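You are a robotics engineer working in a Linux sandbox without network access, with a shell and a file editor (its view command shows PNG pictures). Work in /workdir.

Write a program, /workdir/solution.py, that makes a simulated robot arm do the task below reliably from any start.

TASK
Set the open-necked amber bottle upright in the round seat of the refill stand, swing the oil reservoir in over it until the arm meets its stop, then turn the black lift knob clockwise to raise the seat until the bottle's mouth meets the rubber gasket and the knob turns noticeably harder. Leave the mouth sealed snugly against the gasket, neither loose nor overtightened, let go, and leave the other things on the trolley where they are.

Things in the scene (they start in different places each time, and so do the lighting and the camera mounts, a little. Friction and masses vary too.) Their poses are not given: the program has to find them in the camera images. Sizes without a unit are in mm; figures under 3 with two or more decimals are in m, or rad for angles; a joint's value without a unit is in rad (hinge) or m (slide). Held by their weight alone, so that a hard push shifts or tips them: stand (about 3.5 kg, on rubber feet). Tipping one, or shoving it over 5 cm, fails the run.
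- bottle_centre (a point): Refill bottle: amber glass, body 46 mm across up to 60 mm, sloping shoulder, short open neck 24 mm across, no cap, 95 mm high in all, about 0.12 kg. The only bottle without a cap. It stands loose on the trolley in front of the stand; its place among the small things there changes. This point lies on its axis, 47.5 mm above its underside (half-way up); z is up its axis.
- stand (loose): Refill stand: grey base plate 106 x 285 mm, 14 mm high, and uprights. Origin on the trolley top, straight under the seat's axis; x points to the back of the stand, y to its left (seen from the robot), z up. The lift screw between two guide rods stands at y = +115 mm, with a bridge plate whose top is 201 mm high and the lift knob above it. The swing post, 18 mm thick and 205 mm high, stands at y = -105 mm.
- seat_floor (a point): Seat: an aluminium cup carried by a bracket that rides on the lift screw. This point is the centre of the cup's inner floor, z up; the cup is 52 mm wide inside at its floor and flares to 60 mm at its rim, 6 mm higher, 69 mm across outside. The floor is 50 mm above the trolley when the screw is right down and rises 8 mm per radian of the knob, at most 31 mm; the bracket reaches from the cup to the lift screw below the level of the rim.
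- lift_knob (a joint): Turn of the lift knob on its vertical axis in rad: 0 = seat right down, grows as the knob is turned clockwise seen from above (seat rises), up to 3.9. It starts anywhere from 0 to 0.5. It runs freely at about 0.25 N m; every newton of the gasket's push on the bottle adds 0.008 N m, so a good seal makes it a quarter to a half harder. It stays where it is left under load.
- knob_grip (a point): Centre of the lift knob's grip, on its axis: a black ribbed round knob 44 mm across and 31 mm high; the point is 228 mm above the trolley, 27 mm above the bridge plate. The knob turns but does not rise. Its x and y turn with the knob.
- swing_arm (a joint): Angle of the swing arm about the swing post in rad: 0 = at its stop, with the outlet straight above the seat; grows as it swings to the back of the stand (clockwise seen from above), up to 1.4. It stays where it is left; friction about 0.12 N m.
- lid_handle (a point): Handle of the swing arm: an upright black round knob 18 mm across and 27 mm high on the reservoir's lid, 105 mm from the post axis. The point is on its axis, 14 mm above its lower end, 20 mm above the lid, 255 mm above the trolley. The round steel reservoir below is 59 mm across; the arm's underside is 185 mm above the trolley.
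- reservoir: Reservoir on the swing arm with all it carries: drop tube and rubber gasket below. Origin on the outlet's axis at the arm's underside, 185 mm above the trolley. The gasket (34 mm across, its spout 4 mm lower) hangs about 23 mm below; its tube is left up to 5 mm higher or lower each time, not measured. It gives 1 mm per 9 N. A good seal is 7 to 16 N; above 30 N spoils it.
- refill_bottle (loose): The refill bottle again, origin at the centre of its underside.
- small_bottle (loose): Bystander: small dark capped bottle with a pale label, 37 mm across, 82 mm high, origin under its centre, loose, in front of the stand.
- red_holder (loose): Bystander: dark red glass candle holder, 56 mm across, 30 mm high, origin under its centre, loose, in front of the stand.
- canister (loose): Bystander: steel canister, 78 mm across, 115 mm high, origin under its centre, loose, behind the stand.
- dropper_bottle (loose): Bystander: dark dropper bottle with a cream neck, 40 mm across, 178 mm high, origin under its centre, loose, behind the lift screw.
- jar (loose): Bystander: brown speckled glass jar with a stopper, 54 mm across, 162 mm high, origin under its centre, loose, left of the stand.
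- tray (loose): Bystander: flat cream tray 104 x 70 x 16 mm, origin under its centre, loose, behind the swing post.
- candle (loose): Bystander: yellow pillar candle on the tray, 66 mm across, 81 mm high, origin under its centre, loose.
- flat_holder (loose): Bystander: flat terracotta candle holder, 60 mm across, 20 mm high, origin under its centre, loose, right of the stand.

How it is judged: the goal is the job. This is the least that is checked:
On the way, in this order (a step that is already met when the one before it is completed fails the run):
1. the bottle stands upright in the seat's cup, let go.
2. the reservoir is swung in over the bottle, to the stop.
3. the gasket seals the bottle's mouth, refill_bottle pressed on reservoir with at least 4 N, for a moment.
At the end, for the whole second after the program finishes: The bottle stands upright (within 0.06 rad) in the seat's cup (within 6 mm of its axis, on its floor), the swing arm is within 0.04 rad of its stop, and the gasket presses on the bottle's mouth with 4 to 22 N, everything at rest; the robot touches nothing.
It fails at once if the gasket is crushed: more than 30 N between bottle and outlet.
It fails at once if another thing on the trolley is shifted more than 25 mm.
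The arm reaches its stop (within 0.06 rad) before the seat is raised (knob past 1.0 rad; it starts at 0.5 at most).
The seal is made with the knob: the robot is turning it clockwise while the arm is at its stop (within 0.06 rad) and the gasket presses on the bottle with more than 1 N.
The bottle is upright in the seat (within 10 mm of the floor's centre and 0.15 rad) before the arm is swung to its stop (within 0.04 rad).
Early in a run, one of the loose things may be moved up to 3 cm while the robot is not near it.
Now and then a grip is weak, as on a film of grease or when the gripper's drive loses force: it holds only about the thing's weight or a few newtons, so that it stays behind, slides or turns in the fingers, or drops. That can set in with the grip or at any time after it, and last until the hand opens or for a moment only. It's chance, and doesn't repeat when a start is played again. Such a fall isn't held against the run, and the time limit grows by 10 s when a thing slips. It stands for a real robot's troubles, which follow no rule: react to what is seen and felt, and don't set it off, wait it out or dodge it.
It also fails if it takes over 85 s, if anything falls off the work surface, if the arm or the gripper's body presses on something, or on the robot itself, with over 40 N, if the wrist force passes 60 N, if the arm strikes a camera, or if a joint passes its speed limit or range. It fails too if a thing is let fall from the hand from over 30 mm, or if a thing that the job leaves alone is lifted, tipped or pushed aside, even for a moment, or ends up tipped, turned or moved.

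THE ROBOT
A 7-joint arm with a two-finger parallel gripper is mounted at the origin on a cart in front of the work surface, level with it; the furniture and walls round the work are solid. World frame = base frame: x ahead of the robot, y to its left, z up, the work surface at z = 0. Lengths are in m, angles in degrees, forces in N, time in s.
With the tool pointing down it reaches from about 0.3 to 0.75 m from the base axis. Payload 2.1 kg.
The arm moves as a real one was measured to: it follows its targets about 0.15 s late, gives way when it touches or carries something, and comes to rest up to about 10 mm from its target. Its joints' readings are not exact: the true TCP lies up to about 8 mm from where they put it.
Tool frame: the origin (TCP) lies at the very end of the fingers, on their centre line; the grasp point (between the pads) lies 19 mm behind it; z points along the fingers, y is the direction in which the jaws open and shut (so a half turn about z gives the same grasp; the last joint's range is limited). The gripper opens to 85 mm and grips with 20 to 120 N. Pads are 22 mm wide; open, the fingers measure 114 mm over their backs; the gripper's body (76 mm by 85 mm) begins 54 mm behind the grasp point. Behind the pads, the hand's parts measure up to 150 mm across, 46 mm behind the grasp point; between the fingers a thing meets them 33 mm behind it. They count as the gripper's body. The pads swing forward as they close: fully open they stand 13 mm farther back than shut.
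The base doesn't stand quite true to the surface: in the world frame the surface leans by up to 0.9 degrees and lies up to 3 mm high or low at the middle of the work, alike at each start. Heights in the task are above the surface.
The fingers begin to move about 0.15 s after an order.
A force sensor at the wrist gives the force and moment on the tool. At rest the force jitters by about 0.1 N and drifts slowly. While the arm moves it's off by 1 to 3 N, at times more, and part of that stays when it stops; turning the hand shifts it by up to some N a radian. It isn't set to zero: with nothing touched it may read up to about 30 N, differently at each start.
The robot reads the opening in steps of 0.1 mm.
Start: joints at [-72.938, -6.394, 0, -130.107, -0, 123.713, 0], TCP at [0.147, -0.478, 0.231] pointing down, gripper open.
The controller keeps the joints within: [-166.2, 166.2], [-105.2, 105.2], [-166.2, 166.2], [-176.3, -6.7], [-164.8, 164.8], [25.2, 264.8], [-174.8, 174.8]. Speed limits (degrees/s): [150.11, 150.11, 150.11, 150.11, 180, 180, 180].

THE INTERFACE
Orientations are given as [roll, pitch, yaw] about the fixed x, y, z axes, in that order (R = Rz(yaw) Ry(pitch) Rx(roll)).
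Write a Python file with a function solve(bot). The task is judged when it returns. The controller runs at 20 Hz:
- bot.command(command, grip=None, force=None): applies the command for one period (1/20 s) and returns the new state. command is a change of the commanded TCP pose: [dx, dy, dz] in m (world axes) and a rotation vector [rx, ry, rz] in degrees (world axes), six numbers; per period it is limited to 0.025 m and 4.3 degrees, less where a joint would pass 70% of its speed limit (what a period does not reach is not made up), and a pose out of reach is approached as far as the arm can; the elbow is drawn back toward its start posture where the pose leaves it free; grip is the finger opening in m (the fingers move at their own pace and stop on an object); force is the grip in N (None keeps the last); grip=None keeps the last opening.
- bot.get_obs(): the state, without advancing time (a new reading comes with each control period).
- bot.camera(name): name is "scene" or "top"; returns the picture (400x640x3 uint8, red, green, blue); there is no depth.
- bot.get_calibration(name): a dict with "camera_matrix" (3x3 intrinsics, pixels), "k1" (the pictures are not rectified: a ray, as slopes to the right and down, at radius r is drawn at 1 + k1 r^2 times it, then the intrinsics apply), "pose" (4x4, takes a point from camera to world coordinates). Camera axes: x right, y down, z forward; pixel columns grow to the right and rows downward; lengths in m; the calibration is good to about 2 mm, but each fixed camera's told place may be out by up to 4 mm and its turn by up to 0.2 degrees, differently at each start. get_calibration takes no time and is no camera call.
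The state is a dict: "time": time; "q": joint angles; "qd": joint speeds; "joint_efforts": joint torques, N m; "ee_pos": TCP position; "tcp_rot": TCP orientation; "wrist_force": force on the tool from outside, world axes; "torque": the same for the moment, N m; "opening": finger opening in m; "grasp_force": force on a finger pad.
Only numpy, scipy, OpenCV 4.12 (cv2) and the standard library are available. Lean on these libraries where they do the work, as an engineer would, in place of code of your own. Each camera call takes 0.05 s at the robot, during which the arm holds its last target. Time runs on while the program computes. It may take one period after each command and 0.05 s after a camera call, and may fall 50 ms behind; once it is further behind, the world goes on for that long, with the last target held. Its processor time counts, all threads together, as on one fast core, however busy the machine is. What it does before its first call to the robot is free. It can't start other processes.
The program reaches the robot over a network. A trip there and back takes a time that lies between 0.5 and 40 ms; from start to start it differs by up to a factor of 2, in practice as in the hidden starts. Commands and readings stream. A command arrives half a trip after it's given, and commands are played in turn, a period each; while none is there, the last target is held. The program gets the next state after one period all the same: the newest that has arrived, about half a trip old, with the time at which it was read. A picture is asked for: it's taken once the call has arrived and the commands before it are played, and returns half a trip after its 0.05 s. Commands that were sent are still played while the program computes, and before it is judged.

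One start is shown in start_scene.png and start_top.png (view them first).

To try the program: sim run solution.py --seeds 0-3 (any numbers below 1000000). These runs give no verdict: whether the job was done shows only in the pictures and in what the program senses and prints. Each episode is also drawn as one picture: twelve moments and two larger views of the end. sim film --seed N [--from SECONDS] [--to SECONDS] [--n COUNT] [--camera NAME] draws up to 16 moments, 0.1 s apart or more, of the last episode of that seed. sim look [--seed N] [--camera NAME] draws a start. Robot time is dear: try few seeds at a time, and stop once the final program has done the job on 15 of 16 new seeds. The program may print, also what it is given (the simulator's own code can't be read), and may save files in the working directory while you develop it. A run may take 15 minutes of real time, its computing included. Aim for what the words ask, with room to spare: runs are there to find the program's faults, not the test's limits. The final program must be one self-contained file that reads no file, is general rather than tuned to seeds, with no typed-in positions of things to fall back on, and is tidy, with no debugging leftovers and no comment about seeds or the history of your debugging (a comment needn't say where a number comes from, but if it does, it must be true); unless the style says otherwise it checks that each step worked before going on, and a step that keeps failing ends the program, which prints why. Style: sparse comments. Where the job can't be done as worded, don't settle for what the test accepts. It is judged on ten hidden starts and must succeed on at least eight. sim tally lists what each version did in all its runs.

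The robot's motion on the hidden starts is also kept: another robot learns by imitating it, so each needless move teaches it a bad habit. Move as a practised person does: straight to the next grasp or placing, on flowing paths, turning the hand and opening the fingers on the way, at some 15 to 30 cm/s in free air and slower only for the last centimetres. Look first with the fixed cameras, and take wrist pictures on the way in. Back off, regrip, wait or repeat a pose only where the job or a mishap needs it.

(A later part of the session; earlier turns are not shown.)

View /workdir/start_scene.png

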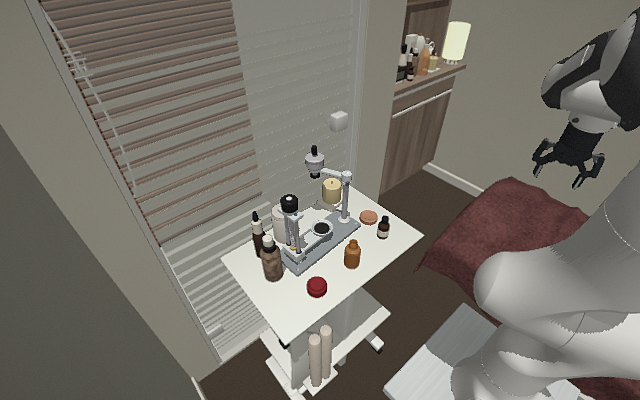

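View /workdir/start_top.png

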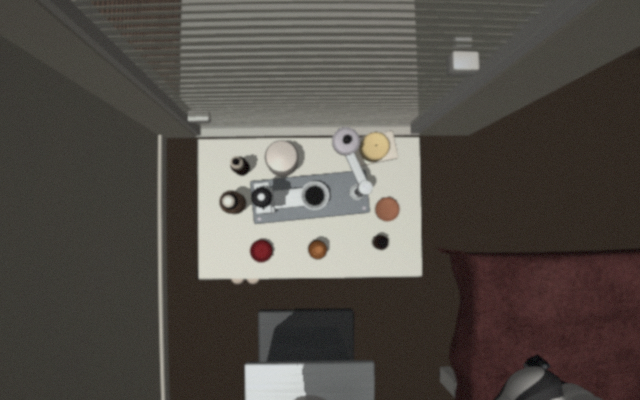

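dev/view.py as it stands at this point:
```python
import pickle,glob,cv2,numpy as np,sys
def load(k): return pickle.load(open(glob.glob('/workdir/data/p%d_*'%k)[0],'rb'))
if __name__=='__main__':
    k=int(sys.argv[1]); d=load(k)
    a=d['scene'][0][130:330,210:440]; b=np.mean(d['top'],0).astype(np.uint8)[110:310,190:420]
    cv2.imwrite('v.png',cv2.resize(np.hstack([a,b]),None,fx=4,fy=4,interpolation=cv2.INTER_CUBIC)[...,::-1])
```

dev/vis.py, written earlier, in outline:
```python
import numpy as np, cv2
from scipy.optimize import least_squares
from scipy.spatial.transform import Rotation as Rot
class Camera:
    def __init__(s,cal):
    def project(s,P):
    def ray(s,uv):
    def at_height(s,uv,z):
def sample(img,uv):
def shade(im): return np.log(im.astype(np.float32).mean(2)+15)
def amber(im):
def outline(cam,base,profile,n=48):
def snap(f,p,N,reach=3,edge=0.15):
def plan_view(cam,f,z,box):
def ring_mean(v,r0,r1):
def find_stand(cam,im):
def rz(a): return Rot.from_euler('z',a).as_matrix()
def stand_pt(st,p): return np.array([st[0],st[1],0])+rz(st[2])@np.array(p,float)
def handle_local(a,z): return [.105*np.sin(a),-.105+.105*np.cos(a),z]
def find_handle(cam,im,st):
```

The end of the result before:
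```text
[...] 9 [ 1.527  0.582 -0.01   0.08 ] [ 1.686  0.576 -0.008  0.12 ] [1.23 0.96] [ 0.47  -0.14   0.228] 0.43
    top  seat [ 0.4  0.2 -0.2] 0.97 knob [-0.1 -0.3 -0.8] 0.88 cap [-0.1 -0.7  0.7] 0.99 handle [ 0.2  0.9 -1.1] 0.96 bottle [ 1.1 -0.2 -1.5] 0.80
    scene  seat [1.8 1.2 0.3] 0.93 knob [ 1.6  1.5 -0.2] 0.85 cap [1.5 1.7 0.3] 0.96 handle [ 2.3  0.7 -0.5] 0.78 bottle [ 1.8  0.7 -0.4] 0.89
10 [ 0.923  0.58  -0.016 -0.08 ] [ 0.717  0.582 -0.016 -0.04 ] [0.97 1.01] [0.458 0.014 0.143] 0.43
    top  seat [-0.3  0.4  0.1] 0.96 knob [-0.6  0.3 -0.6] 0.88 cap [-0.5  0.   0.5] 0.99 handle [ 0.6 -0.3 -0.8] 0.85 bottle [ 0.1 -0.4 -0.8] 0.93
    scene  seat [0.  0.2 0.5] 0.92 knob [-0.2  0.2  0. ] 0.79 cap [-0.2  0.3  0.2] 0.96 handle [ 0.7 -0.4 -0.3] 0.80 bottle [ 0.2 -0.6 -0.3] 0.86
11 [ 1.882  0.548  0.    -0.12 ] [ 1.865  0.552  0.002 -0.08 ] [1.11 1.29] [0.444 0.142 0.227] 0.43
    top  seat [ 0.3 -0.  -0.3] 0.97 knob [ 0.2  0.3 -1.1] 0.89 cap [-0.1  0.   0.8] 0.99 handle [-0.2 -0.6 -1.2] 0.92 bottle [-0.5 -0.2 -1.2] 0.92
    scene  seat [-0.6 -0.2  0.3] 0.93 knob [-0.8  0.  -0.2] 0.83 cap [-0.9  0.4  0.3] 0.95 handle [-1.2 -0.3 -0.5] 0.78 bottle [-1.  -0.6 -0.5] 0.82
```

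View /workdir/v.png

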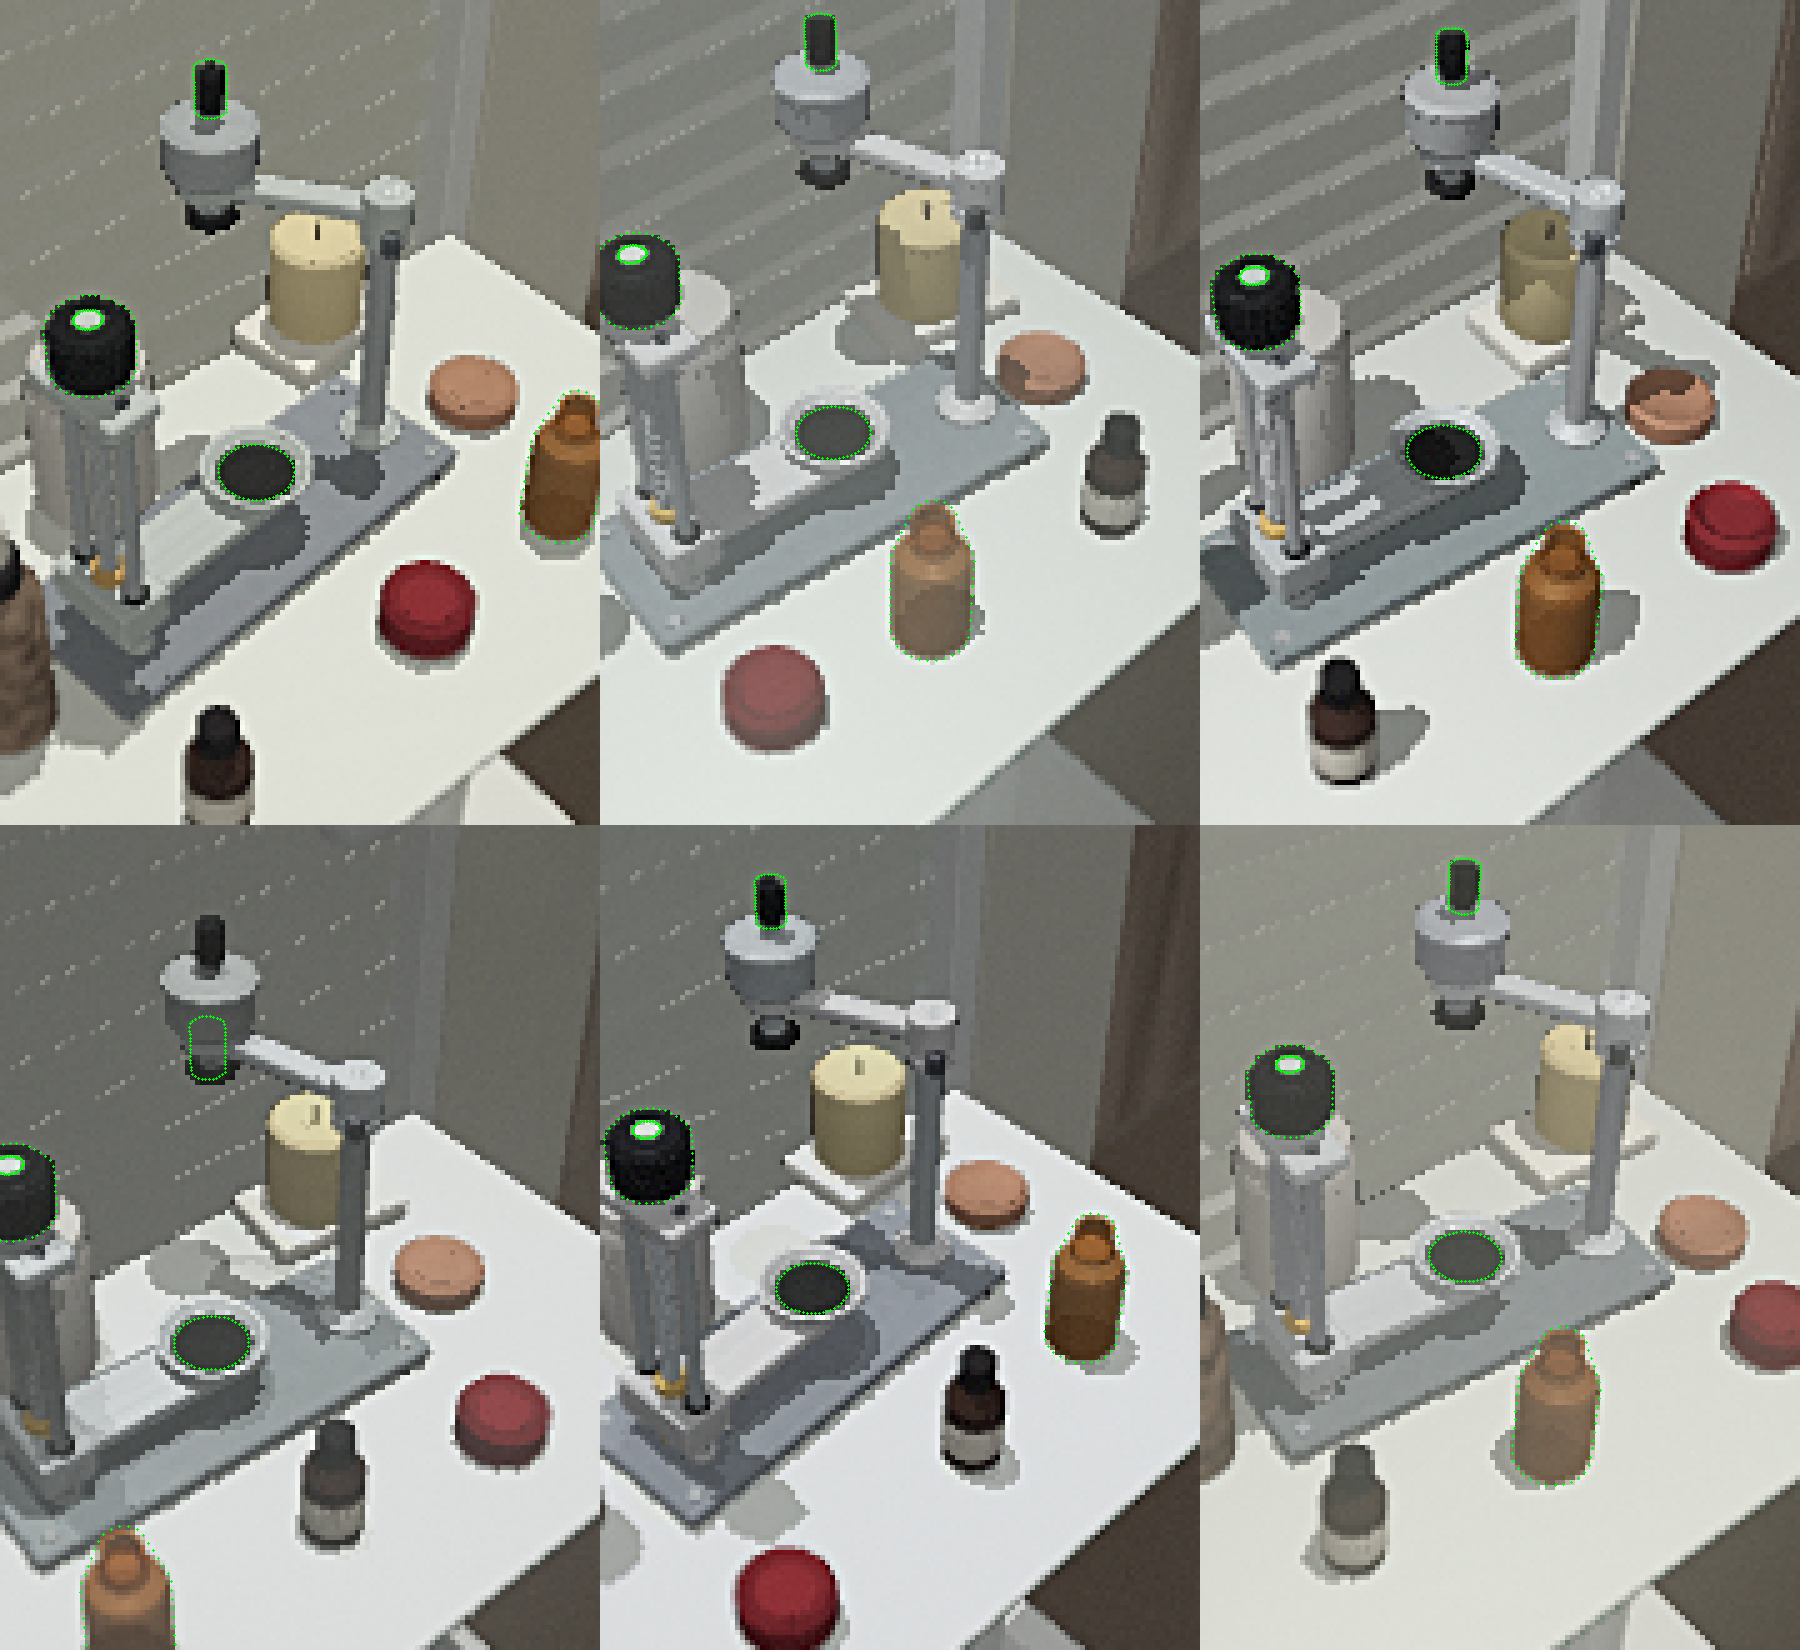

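```bash
cd /workdir; cat > dev/t2.py <<'E'
from view import *; from vis import *; import copy
M=pickle.load(open('dev/M.pkl','rb')); del M[8]
def res(x,ret=False):
    g=x[:8]; R=Rot.from_rotvec([g[0],g[1],0]).as_matrix(); o=np.array([.55,0,0]); r=[];det=[]
    for i,(C,m,st,a,b) in enumerate(M):
        v=x[8+i*19:8+i*19+19]; s=v[:3]
        P={'seat':stand_pt(s,[0,0,.052+v[4]]),'knob':stand_pt(s,[0,.115,.228+g[4]]),'cap':stand_pt(s,[0,.115,.244+g[3]]),'handle':stand_pt(s,handle_local(v[3],.255+g[5])),'bottle':np.array([v[5],v[6],g[6]])}
        for j,n in enumerate(('top','scene')):
            c=copy.copy(C[n]); e=v[7+6*j:13+6*j]; c.t=c.t+e[:3]; c.R=Rot.from_rotvec(e[3:]).as_matrix()@c.R
            r+=list(e[:3]/.002)+list(e[3:]/.0017)
            for k in P:
                d=c.project(R@(P[k]-o)+o+[0,0,g[2]])-m[n,k]; r+=list(d/.2); det.append(d)
        r.append(v[4]/.0012)
    r+=list(g[3:]/.001)
    return np.array(det).reshape(len(M),2,5,2) if ret else np.array(r)
x0=np.r_[np.zeros(8),np.concatenate([np.r_[st,a,0,b[:2],np.zeros(12)] for C,m,st,a,b in M])]
s=least_squares(res,x0,x_scale=1e-3,max_nfev=8)
sd=np.sqrt(np.diag(np.linalg.inv(s.jac.T@s.jac)))
np.set_printoptions(suppress=True,precision=2,linewidth=160)
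print(s.x[:8]*1e3,sd[:8]*1e3); d=res(s.x,True); print(d.mean(0).reshape(2,-1),d.std(0).reshape(2,-1),sep='\n'); print(s.x[8:].reshape(-1,19)[:,[4,7,8,9,13,14,15]]*1e3); print(sd[8:27]*1e3)
E
python3 dev/t2.py
```

```text
[-4.91  0.48 -1.18 -1.   -0.31  0.11  0.71 -0.  ] [1.08 0.9  1.23 0.49 0.48 0.45 0.52 1.  ]
[[ 0.    0.01 -0.09 -0.18  0.08  0.17  0.01  0.    0.01 -0.01]
 [ 0.01  0.01 -0.03  0.03  0.05 -0.04 -0.02  0.    0.    0.01]]
[[0.08 0.06 0.1  0.03 0.11 0.05 0.06 0.05 0.09 0.05]
 [0.07 0.06 0.06 0.07 0.05 0.1  0.08 0.13 0.11 0.08]]
[[ 0.29  0.8  -1.53 -0.61 -0.8   1.53  1.02]
 [-0.63 -1.07 -0.95 -0.53  1.07  0.95  0.57]
 [-0.17 -0.73  0.26 -0.37  0.73 -0.24  3.12]
 [ 0.28  0.57  0.59 -0.39 -0.57 -0.6   0.23]
 [ 0.24  1.2   0.34  0.45 -1.2  -0.34 -0.75]
 [ 0.84  1.5  -0.2   0.16 -1.5   0.21  0.16]
 [ 0.62  0.96  0.36 -0.05 -0.96 -0.36 -1.5 ]
 [ 0.76  1.18  0.25  0.35 -1.18 -0.25 -0.83]
 [-0.08 -2.   -0.71 -0.46  2.    0.71  0.09]
 [-0.57  0.1  -0.14  0.5  -0.1   0.14 -1.23]
 [-0.86  0.87  0.29 -0.18 -0.87 -0.29  0.26]]
[1.97 1.87 2.43 5.13 0.81 2.03 2.05 1.74 1.68 1.82 1.27 1.25 1.57 1.74 1.68 1.37 1.32 1.47 1.5 ]
```

```bash
cd /workdir; cat dev/vis.py > dev/explore.py; cat >> dev/explore.py <<'E'
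import pickle
class Arm:
    def __init__(s,bot):
        s.bot=bot; s.o=bot.get_obs(); s.cmd=np.r_[s.o['ee_pos'],s.o['tcp_rot'][2]]; s.log=[]; s.pics=[]; s.tag=''
    def step(s,to,grip=None,force=None):
        d=to-s.cmd; s.o=s.bot.command([*d[:3],0,0,d[3]],grip,force); s.cmd=to.copy(); s.log.append((s.tag,s.cmd.copy(),s.o))
    def go(s,to,T,grip=None,force=None,stop=None):
        a=s.cmd.copy(); to=np.array(to,float); n=int(T*20)
        for i in range(1,n+1):
            u=i/n; s.step(a+(to-a)*(u if stop else u**3*(10-15*u+6*u*u)),grip,force)
            if stop and stop(): return True
    def wait(s,T,grip=None,force=None): s.go(s.cmd,T,grip,force)
    def settle(s,to):
        s.wait(.4)
        for i in range(20):
            c=s.cmd.copy(); c[:3]+=.15*(np.array(to[:3])-s.o['ee_pos']); s.step(c)
        s.wait(.2)
    def pic(s): s.pics.append((s.tag,s.o,s.bot.camera('scene'),s.bot.camera('top')))
    def F(s): return np.mean([l[2]['wrist_force'] for l in s.log[-3:]],0)
def solve(bot):
    cal={n:bot.get_calibration(n) for n in('top','scene')}; C={n:Camera(cal[n]) for n in cal}
    A=Arm(bot); A.pic(); sc,top=A.pics[0][2:]
    st=(np.array(find_stand(C['top'],top)[1:])+find_stand(C['scene'],sc)[1:])/2
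    st0=find_stand(C['top'],top)[1:]
    a=find_handle(C['top'],top,st0)[0]; b=np.array(find_bottle(C['top'],top,st0)[:2])+st[:2]-st0[:2]
    try:
        A.tag='over'; p=[*b,.16,-45]; A.go(p,2.5); A.settle(p); A.pic()
        A.tag='down'; p=[*b,.05,-45]; A.go(A.cmd+[0,0,-.11,0],1.2); A.settle(p); A.pic()
        A.tag='close'; A.wait(1.2,0.0,40); A.pic()
        A.tag='lift'; A.go(A.cmd+[0,0,.075,0],.8); A.wait(.5); A.pic()
        A.tag='carry'; p=[*st[:2],.125,-45]; A.go(p,1.2); A.settle(p); A.pic()
        A.tag='lower'; f=A.F(); A.go(A.cmd-[0,0,.04,0],2.5,stop=lambda:A.o['wrist_force'][2]-f[2]>8); A.wait(.6); A.pic()
        A.tag='open'; A.wait(.8,.07); A.pic()
        A.tag='up'; A.go(A.cmd+[0,0,.2,0],1.3)
        y=np.degrees(st[2])+90; h=stand_pt(st,handle_local(a,.29))
        A.tag='overh'; p=[*h,y-np.degrees(a)]; A.go(p,1.3,.045); A.settle(p); A.pic()
        A.tag='downh'; A.go(A.cmd-[0,0,.042,0],.8); A.wait(.8,.026); A.pic(); off=A.cmd[:3]-A.o['ee_pos']
        A.tag='swing'
        for t in np.r_[np.linspace(a,.12,40),np.arange(.12,-.16,-.006)]:
            A.step(np.r_[stand_pt(st,handle_local(t,.248))+off,y-np.degrees(t)])
            if t>.08: f=A.F()
            elif A.o['wrist_force'][0]-f[0]>5: break
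        A.wait(.5); A.pic()
        A.tag='uph'; A.wait(.4,.06); A.go(A.cmd+[0,0,.045,0],.7)
        A.tag='overk'; p=[*stand_pt(st,[0,.115,.275]),90]; A.go(p,1.2,.085); A.settle(p); A.pic()
        A.tag='downk'; A.go(A.cmd-[0,0,.056,0],.8); A.wait(.5); A.pic()
        A.tag='closek'; A.wait(1.2,0,40); A.pic()
        A.tag='turn'; A.go(A.cmd-[0,0,0,30],1.2,stop=lambda:False); t0=np.mean([l[2]['torque'][2] for l in A.log[-8:]])
        A.go(A.cmd-[0,0,0,150],7.5,stop=lambda:np.mean([l[2]['torque'][2] for l in A.log[-2:]])-t0>.12); A.wait(.5); A.pic()
        A.tag='openk'; A.wait(.8,.085); A.go(A.cmd+[0,0,.06,0],.8); A.pic()
    finally:
        pickle.dump((cal,A.log,A.pics,st,a,b),open('/workdir/data/e.pkl','wb'))
E
sim run dev/explore.py --seeds 0; cat > dev/pl.py <<'E'
import numpy as np,cv2
def plot(t,panels,tags=None,fn='v.png',W=1800,H=230):
    out=[]
    for name,Y in panels:
        Y=np.array(Y,float).reshape(len(t),-1); im=np.full((H,W,3),255,np.uint8); lo,hi=np.nanmin(Y),np.nanmax(Y)+1e-9
        X=(60+(t-t[0])/(t[-1]-t[0])*(W-70)).astype(int)
        for v in np.linspace(lo,hi,6):
            y=int(H-10-(v-lo)/(hi-lo)*(H-30)); cv2.line(im,(60,y),(W,y),(225,)*3); cv2.putText(im,'%.3g'%v,(0,y+4),0,.42,(0,0,0))
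        if tags:
            for i in range(len(t)):
                if i==0 or tags[i]!=tags[i-1]: cv2.line(im,(X[i],0),(X[i],H),(180,)*3); cv2.putText(im,'%s %.1f'%(tags[i],t[i]) if not out else tags[i],(X[i]+2,30+(i%3)*12),0,.4,(0,0,0))
        for j in range(Y.shape[1]):
            cv2.polylines(im,[np.c_[X,H-10-(Y[:,j]-lo)/(hi-lo)*(H-30)].astype(np.int32)],False,[(0,0,255),(0,150,0),(255,0,0),(0,0,0)][j],1,cv2.LINE_AA)
        cv2.putText(im,name,(70,14),0,.5,(0,0,0)); out.append(im)
    cv2.imwrite(fn,np.vstack(out))
E
cat > dev/e1.py <<'E'
import pickle; from pl import *
cal,log,pics,st,a,b=pickle.load(open('data/e.pkl','rb'))
g=lambda k:np.array([l[2][k] for l in log]); cmd=np.array([l[1] for l in log]); t=g('time')
lag=np.vstack([cmd[:1]]*3+[cmd[:-3]]); r=g('tcp_rot')
plot(t,[('pos err mm',(g('ee_pos')-lag[:,:3])*1e3),('rot',np.c_[r[:,0]%360-180,r[:,1],r[:,2]-lag[:,3]]),('F',g('wrist_force')-g('wrist_force')[0]),('T',g('torque')-g('torque')[0]),('Tz',g('torque')[:,2]),('open, grasp',np.c_[g('opening')*1e3,g('grasp_force')])],[l[0] for l in log])
L=[cv2.putText(cv2.resize(p[2][100:300,250:400],None,fx=2.5,fy=2.5,interpolation=cv2.INTER_CUBIC),p[0],(5,20),0,.7,(255,255,0),2) for p in pics[1:]]
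L+=[L[0]*0]*(15-len(L))
cv2.imwrite('v2.png',np.vstack([np.hstack(L[i*5:i*5+5]) for i in range(3)])[...,::-1])
E
python3 dev/e1.py
```

View /workdir/v.png

View /workdir/v2.png

```text
seed 0: ran (44.63 s, 0.68 s of it while the program computed)
  peaks (forces smoothed over 0.04 s; joint_speed as a share of its limit): {'wrist_N': 8.84, 'joint_speed': 0.51}
seed 0 drawn, picture: /workdir/pics/film_13_0.png
1 run
```

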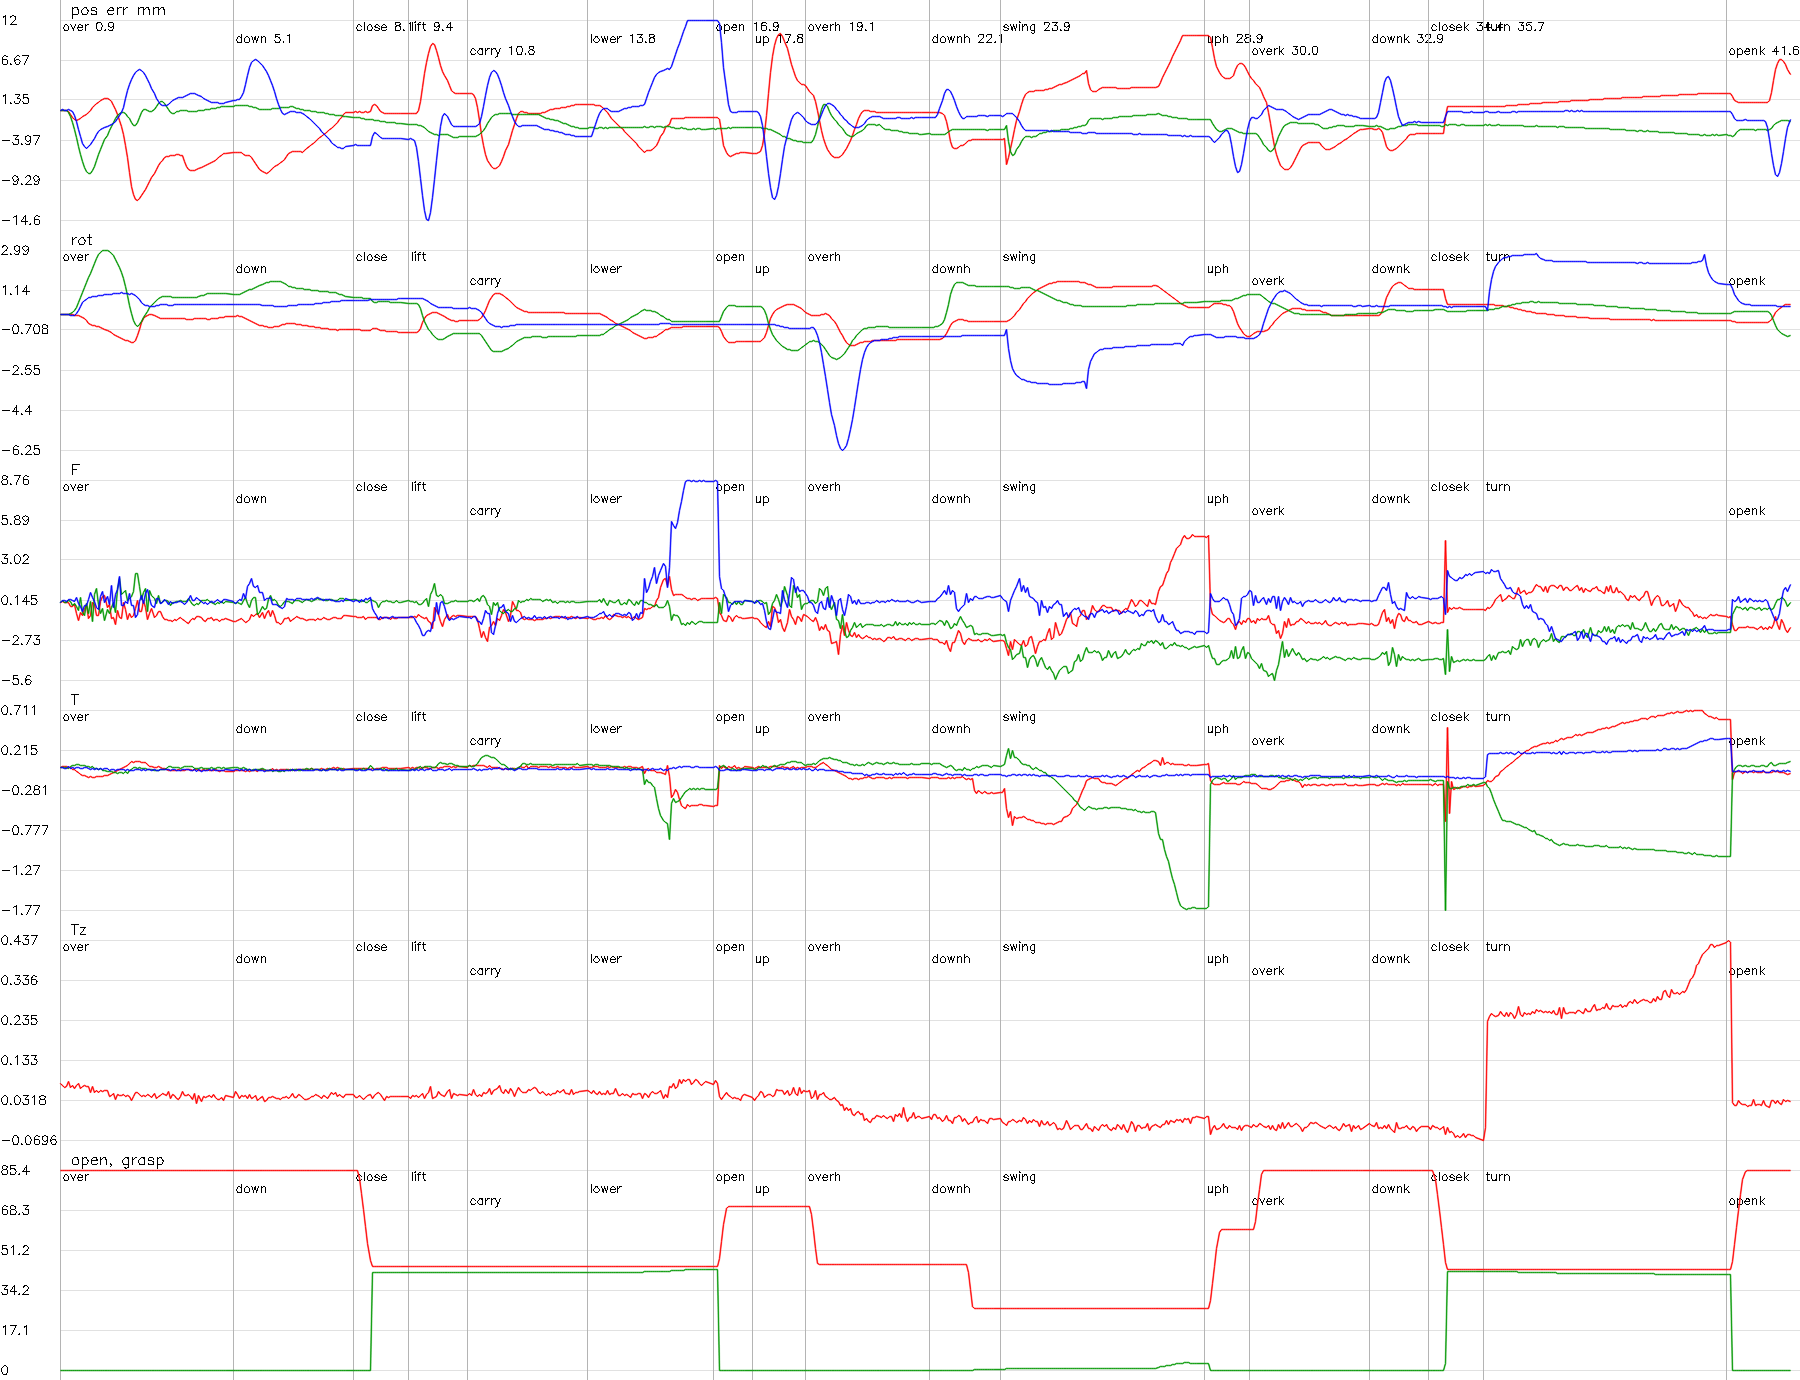

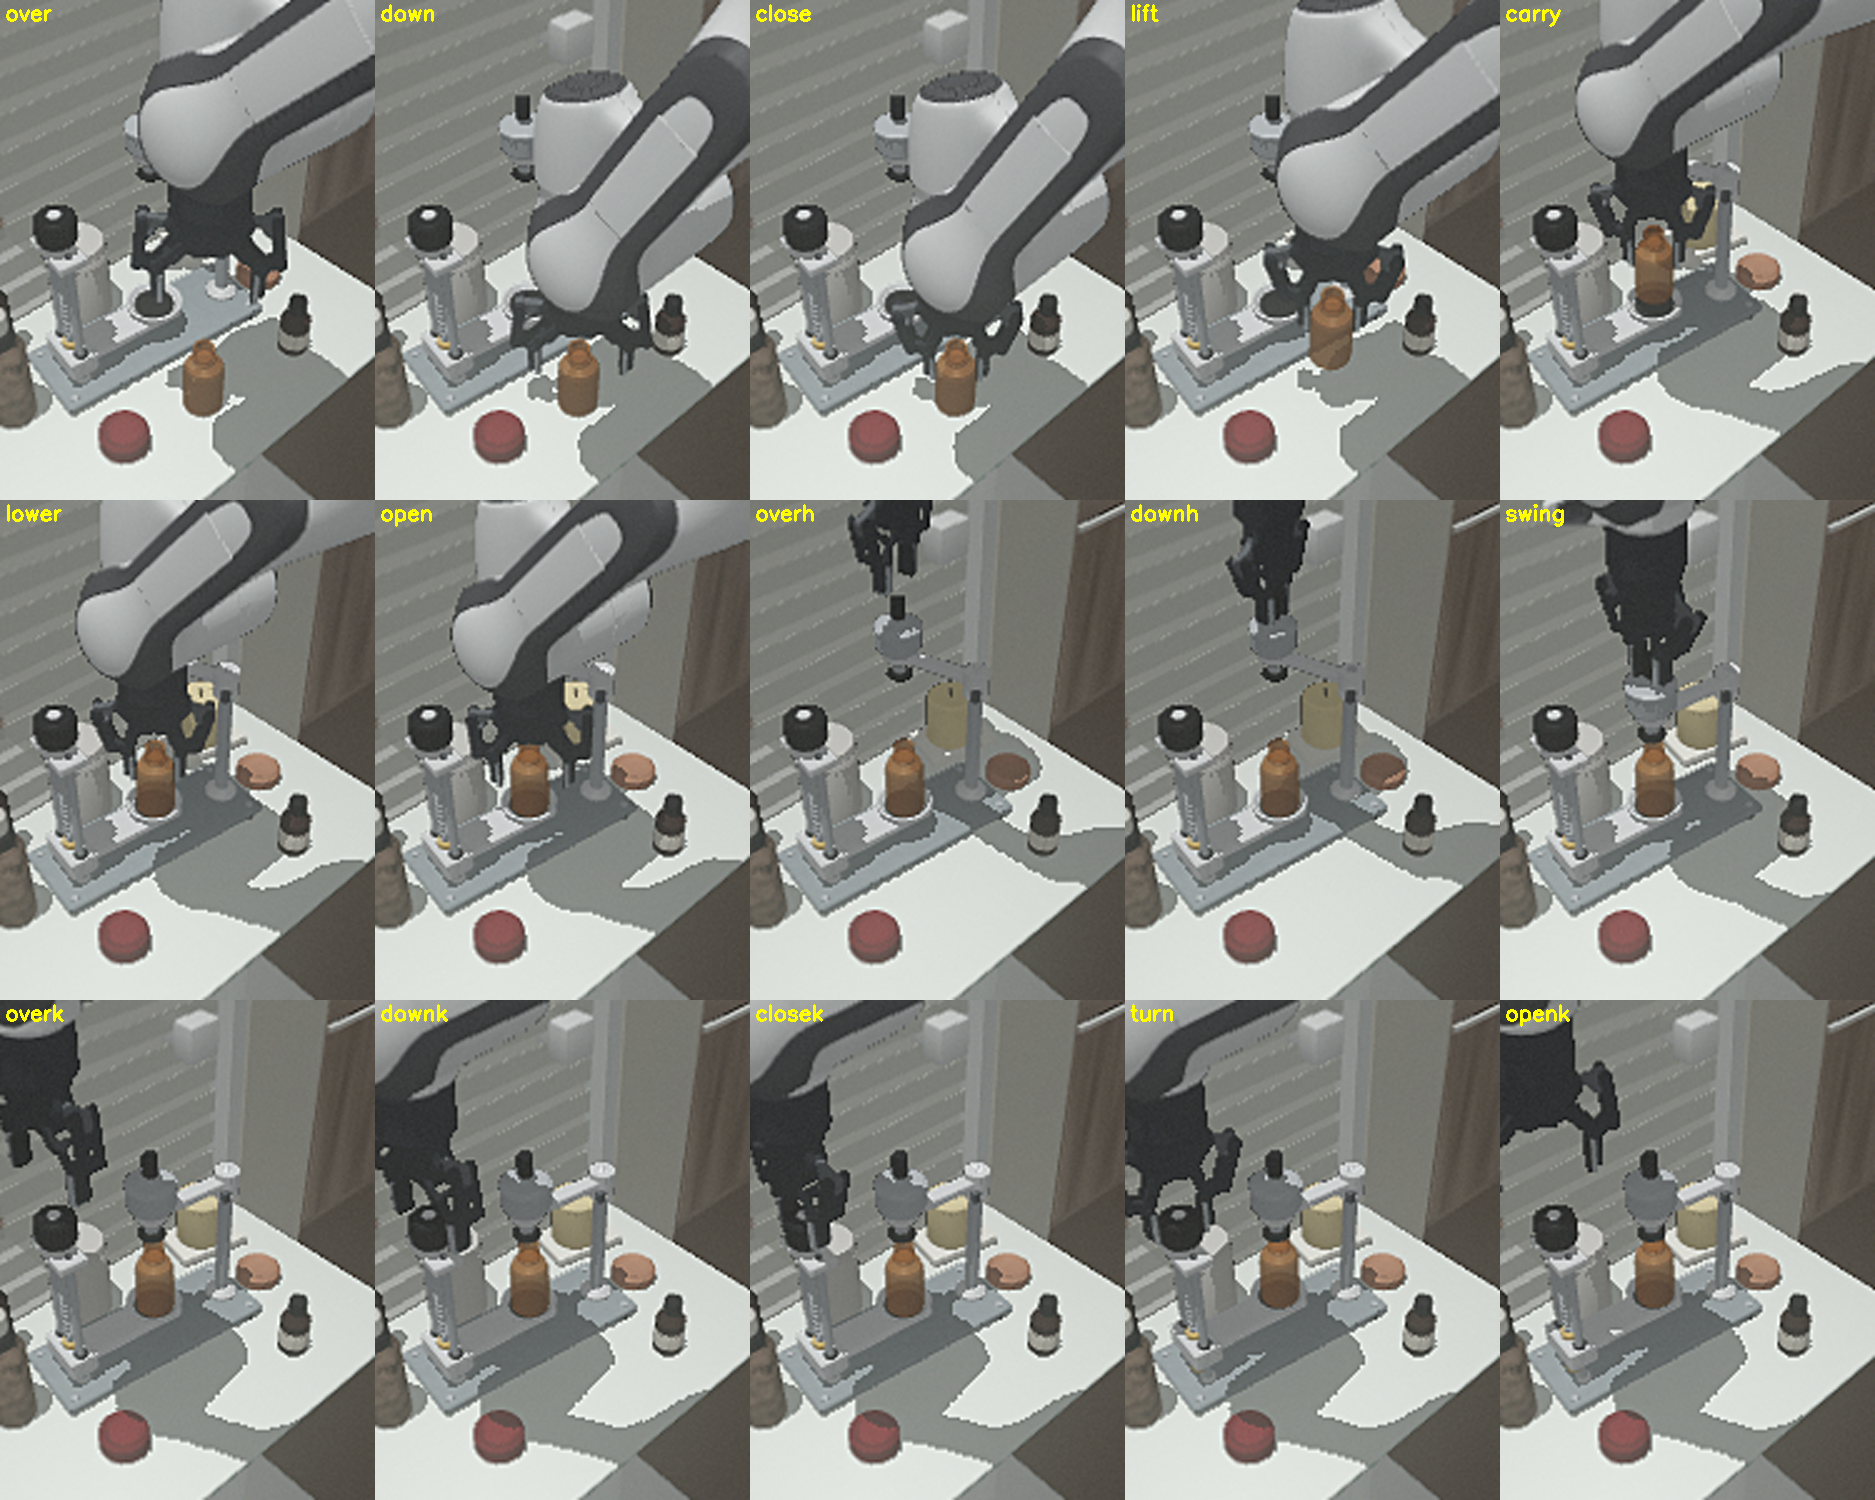

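```bash
cd /workdir; cat > dev/e2.py <<'E'
import pickle; from vis import *; from view import load
from scipy.signal import lfilter
cal,log,pics,st,a,b=pickle.load(open('data/e.pkl','rb'))
g=lambda k:np.array([l[2][k] for l in log]); cmd=np.array([l[1] for l in log]); t=g('time'); tag=np.array([l[0] for l in log])
Y=np.c_[g('ee_pos'),g('tcp_rot')[:,2]]; ok=~np.isin(tag,['lower','open','swing','turn','closek'])
for ax in range(4):
  best=[]
  for d in range(4):
    for al in np.arange(.2,1.01,.05):
      for n in (1,2):
        c=np.r_[[0]*d,cmd[:len(cmd)-d,ax]-cmd[0,ax]]
        for _ in range(n): c=lfilter([al],[1,al-1],c)
        e=(Y[:,ax]-c-cmd[0,ax]); v=np.gradient(c); S=np.tanh(v/(1e-3 if ax<3 else .2))[:,None]
        e=e[ok]-S[ok]@np.linalg.lstsq(S[ok],e[ok])[0]
        best.append((e.std().round(5),d,al.round(2),n))
  print(ax,[tuple(map(float,x)) for x in sorted(best)[:3]])
print(np.diff(t)[np.diff(t)>.06].round(3))
i=np.where(tag=='turn')[0]; print(np.c_[Y[i,3],g('torque')[i,2]][-42::2].round(3).T)
M=pickle.load(open('dev/M.pkl','rb')); L=[]
for k in (3,7,9):
    C,m,s,a,b=M[k]; im=np.mean(load(k)['top'],0).astype(np.uint8)
    X,Yy=np.meshgrid(np.arange(.15,-.15,-.0005),np.arange(.25,-.2,-.0005),indexing='ij')
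    P=np.dstack([X,Yy,0*X+.201])@rz(s[2]).T+[s[0],s[1],0]; v=sample(im,C['top'].project(P))
    v[::40,::4]=(255,0,0); v[::4,20::40]=(255,0,0); v[300,:]=(0,0,255); v[:,500]=(0,0,255);L.append(v)
cv2.imwrite('v.png',np.hstack(L[:2])[...,::-1])
for C,m,s,a,b in M: print((rz(-s[2])@np.r_[b[0]-s[0],b[1]-s[1],0])[:2].round(3),end=' ')
E
python3 dev/e2.py
```

View /workdir/v.png

View /workdir/pics/film_13_0.png

```text
0 [(0.00411, 0.0, 0.4, 2.0), (0.00412, 1.0, 0.35, 1.0), (0.00412, 1.0, 0.5, 2.0)]
1 [(0.00154, 3.0, 0.95, 1.0), (0.00154, 3.0, 1.0, 1.0), (0.00154, 3.0, 1.0, 2.0)]
2 [(0.0023, 3.0, 0.85, 2.0), (0.00231, 3.0, 0.7, 1.0), (0.00231, 3.0, 0.75, 1.0)]
3 [(0.76137, 1.0, 0.35, 2.0), (0.76311, 2.0, 0.25, 1.0), (0.76567, 2.0, 0.45, 2.0)]
[0.192 0.192 0.183 0.192 0.192 0.192 0.192 0.192 0.183 0.192 0.192 0.192
 0.192 0.192]
[[ 14.388  12.386  10.384   8.386   6.382   4.377   2.371   0.374  -1.626
   -3.633  -5.636  -7.636  -9.635 -11.638 -13.608 -15.57  -17.526 -19.242
  -20.05  -20.375 -20.505]
 [  0.286   0.281   0.287   0.285   0.28    0.282   0.287   0.306   0.297
    0.312   0.301   0.298   0.303   0.323   0.343   0.373   0.39    0.405
    0.417   0.427   0.424]]
[-0.126 -0.14 ] [-0.121  0.016] [-0.125  0.006] [-0.121  0.142] [-0.127  0.021] [-0.12  -0.143] [-0.122 -0.014] [-0.126  0.   ] [-0.122  0.141] [-0.122 -0.121] [-0.124  0.02 ] [-0.12   0.129]
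```

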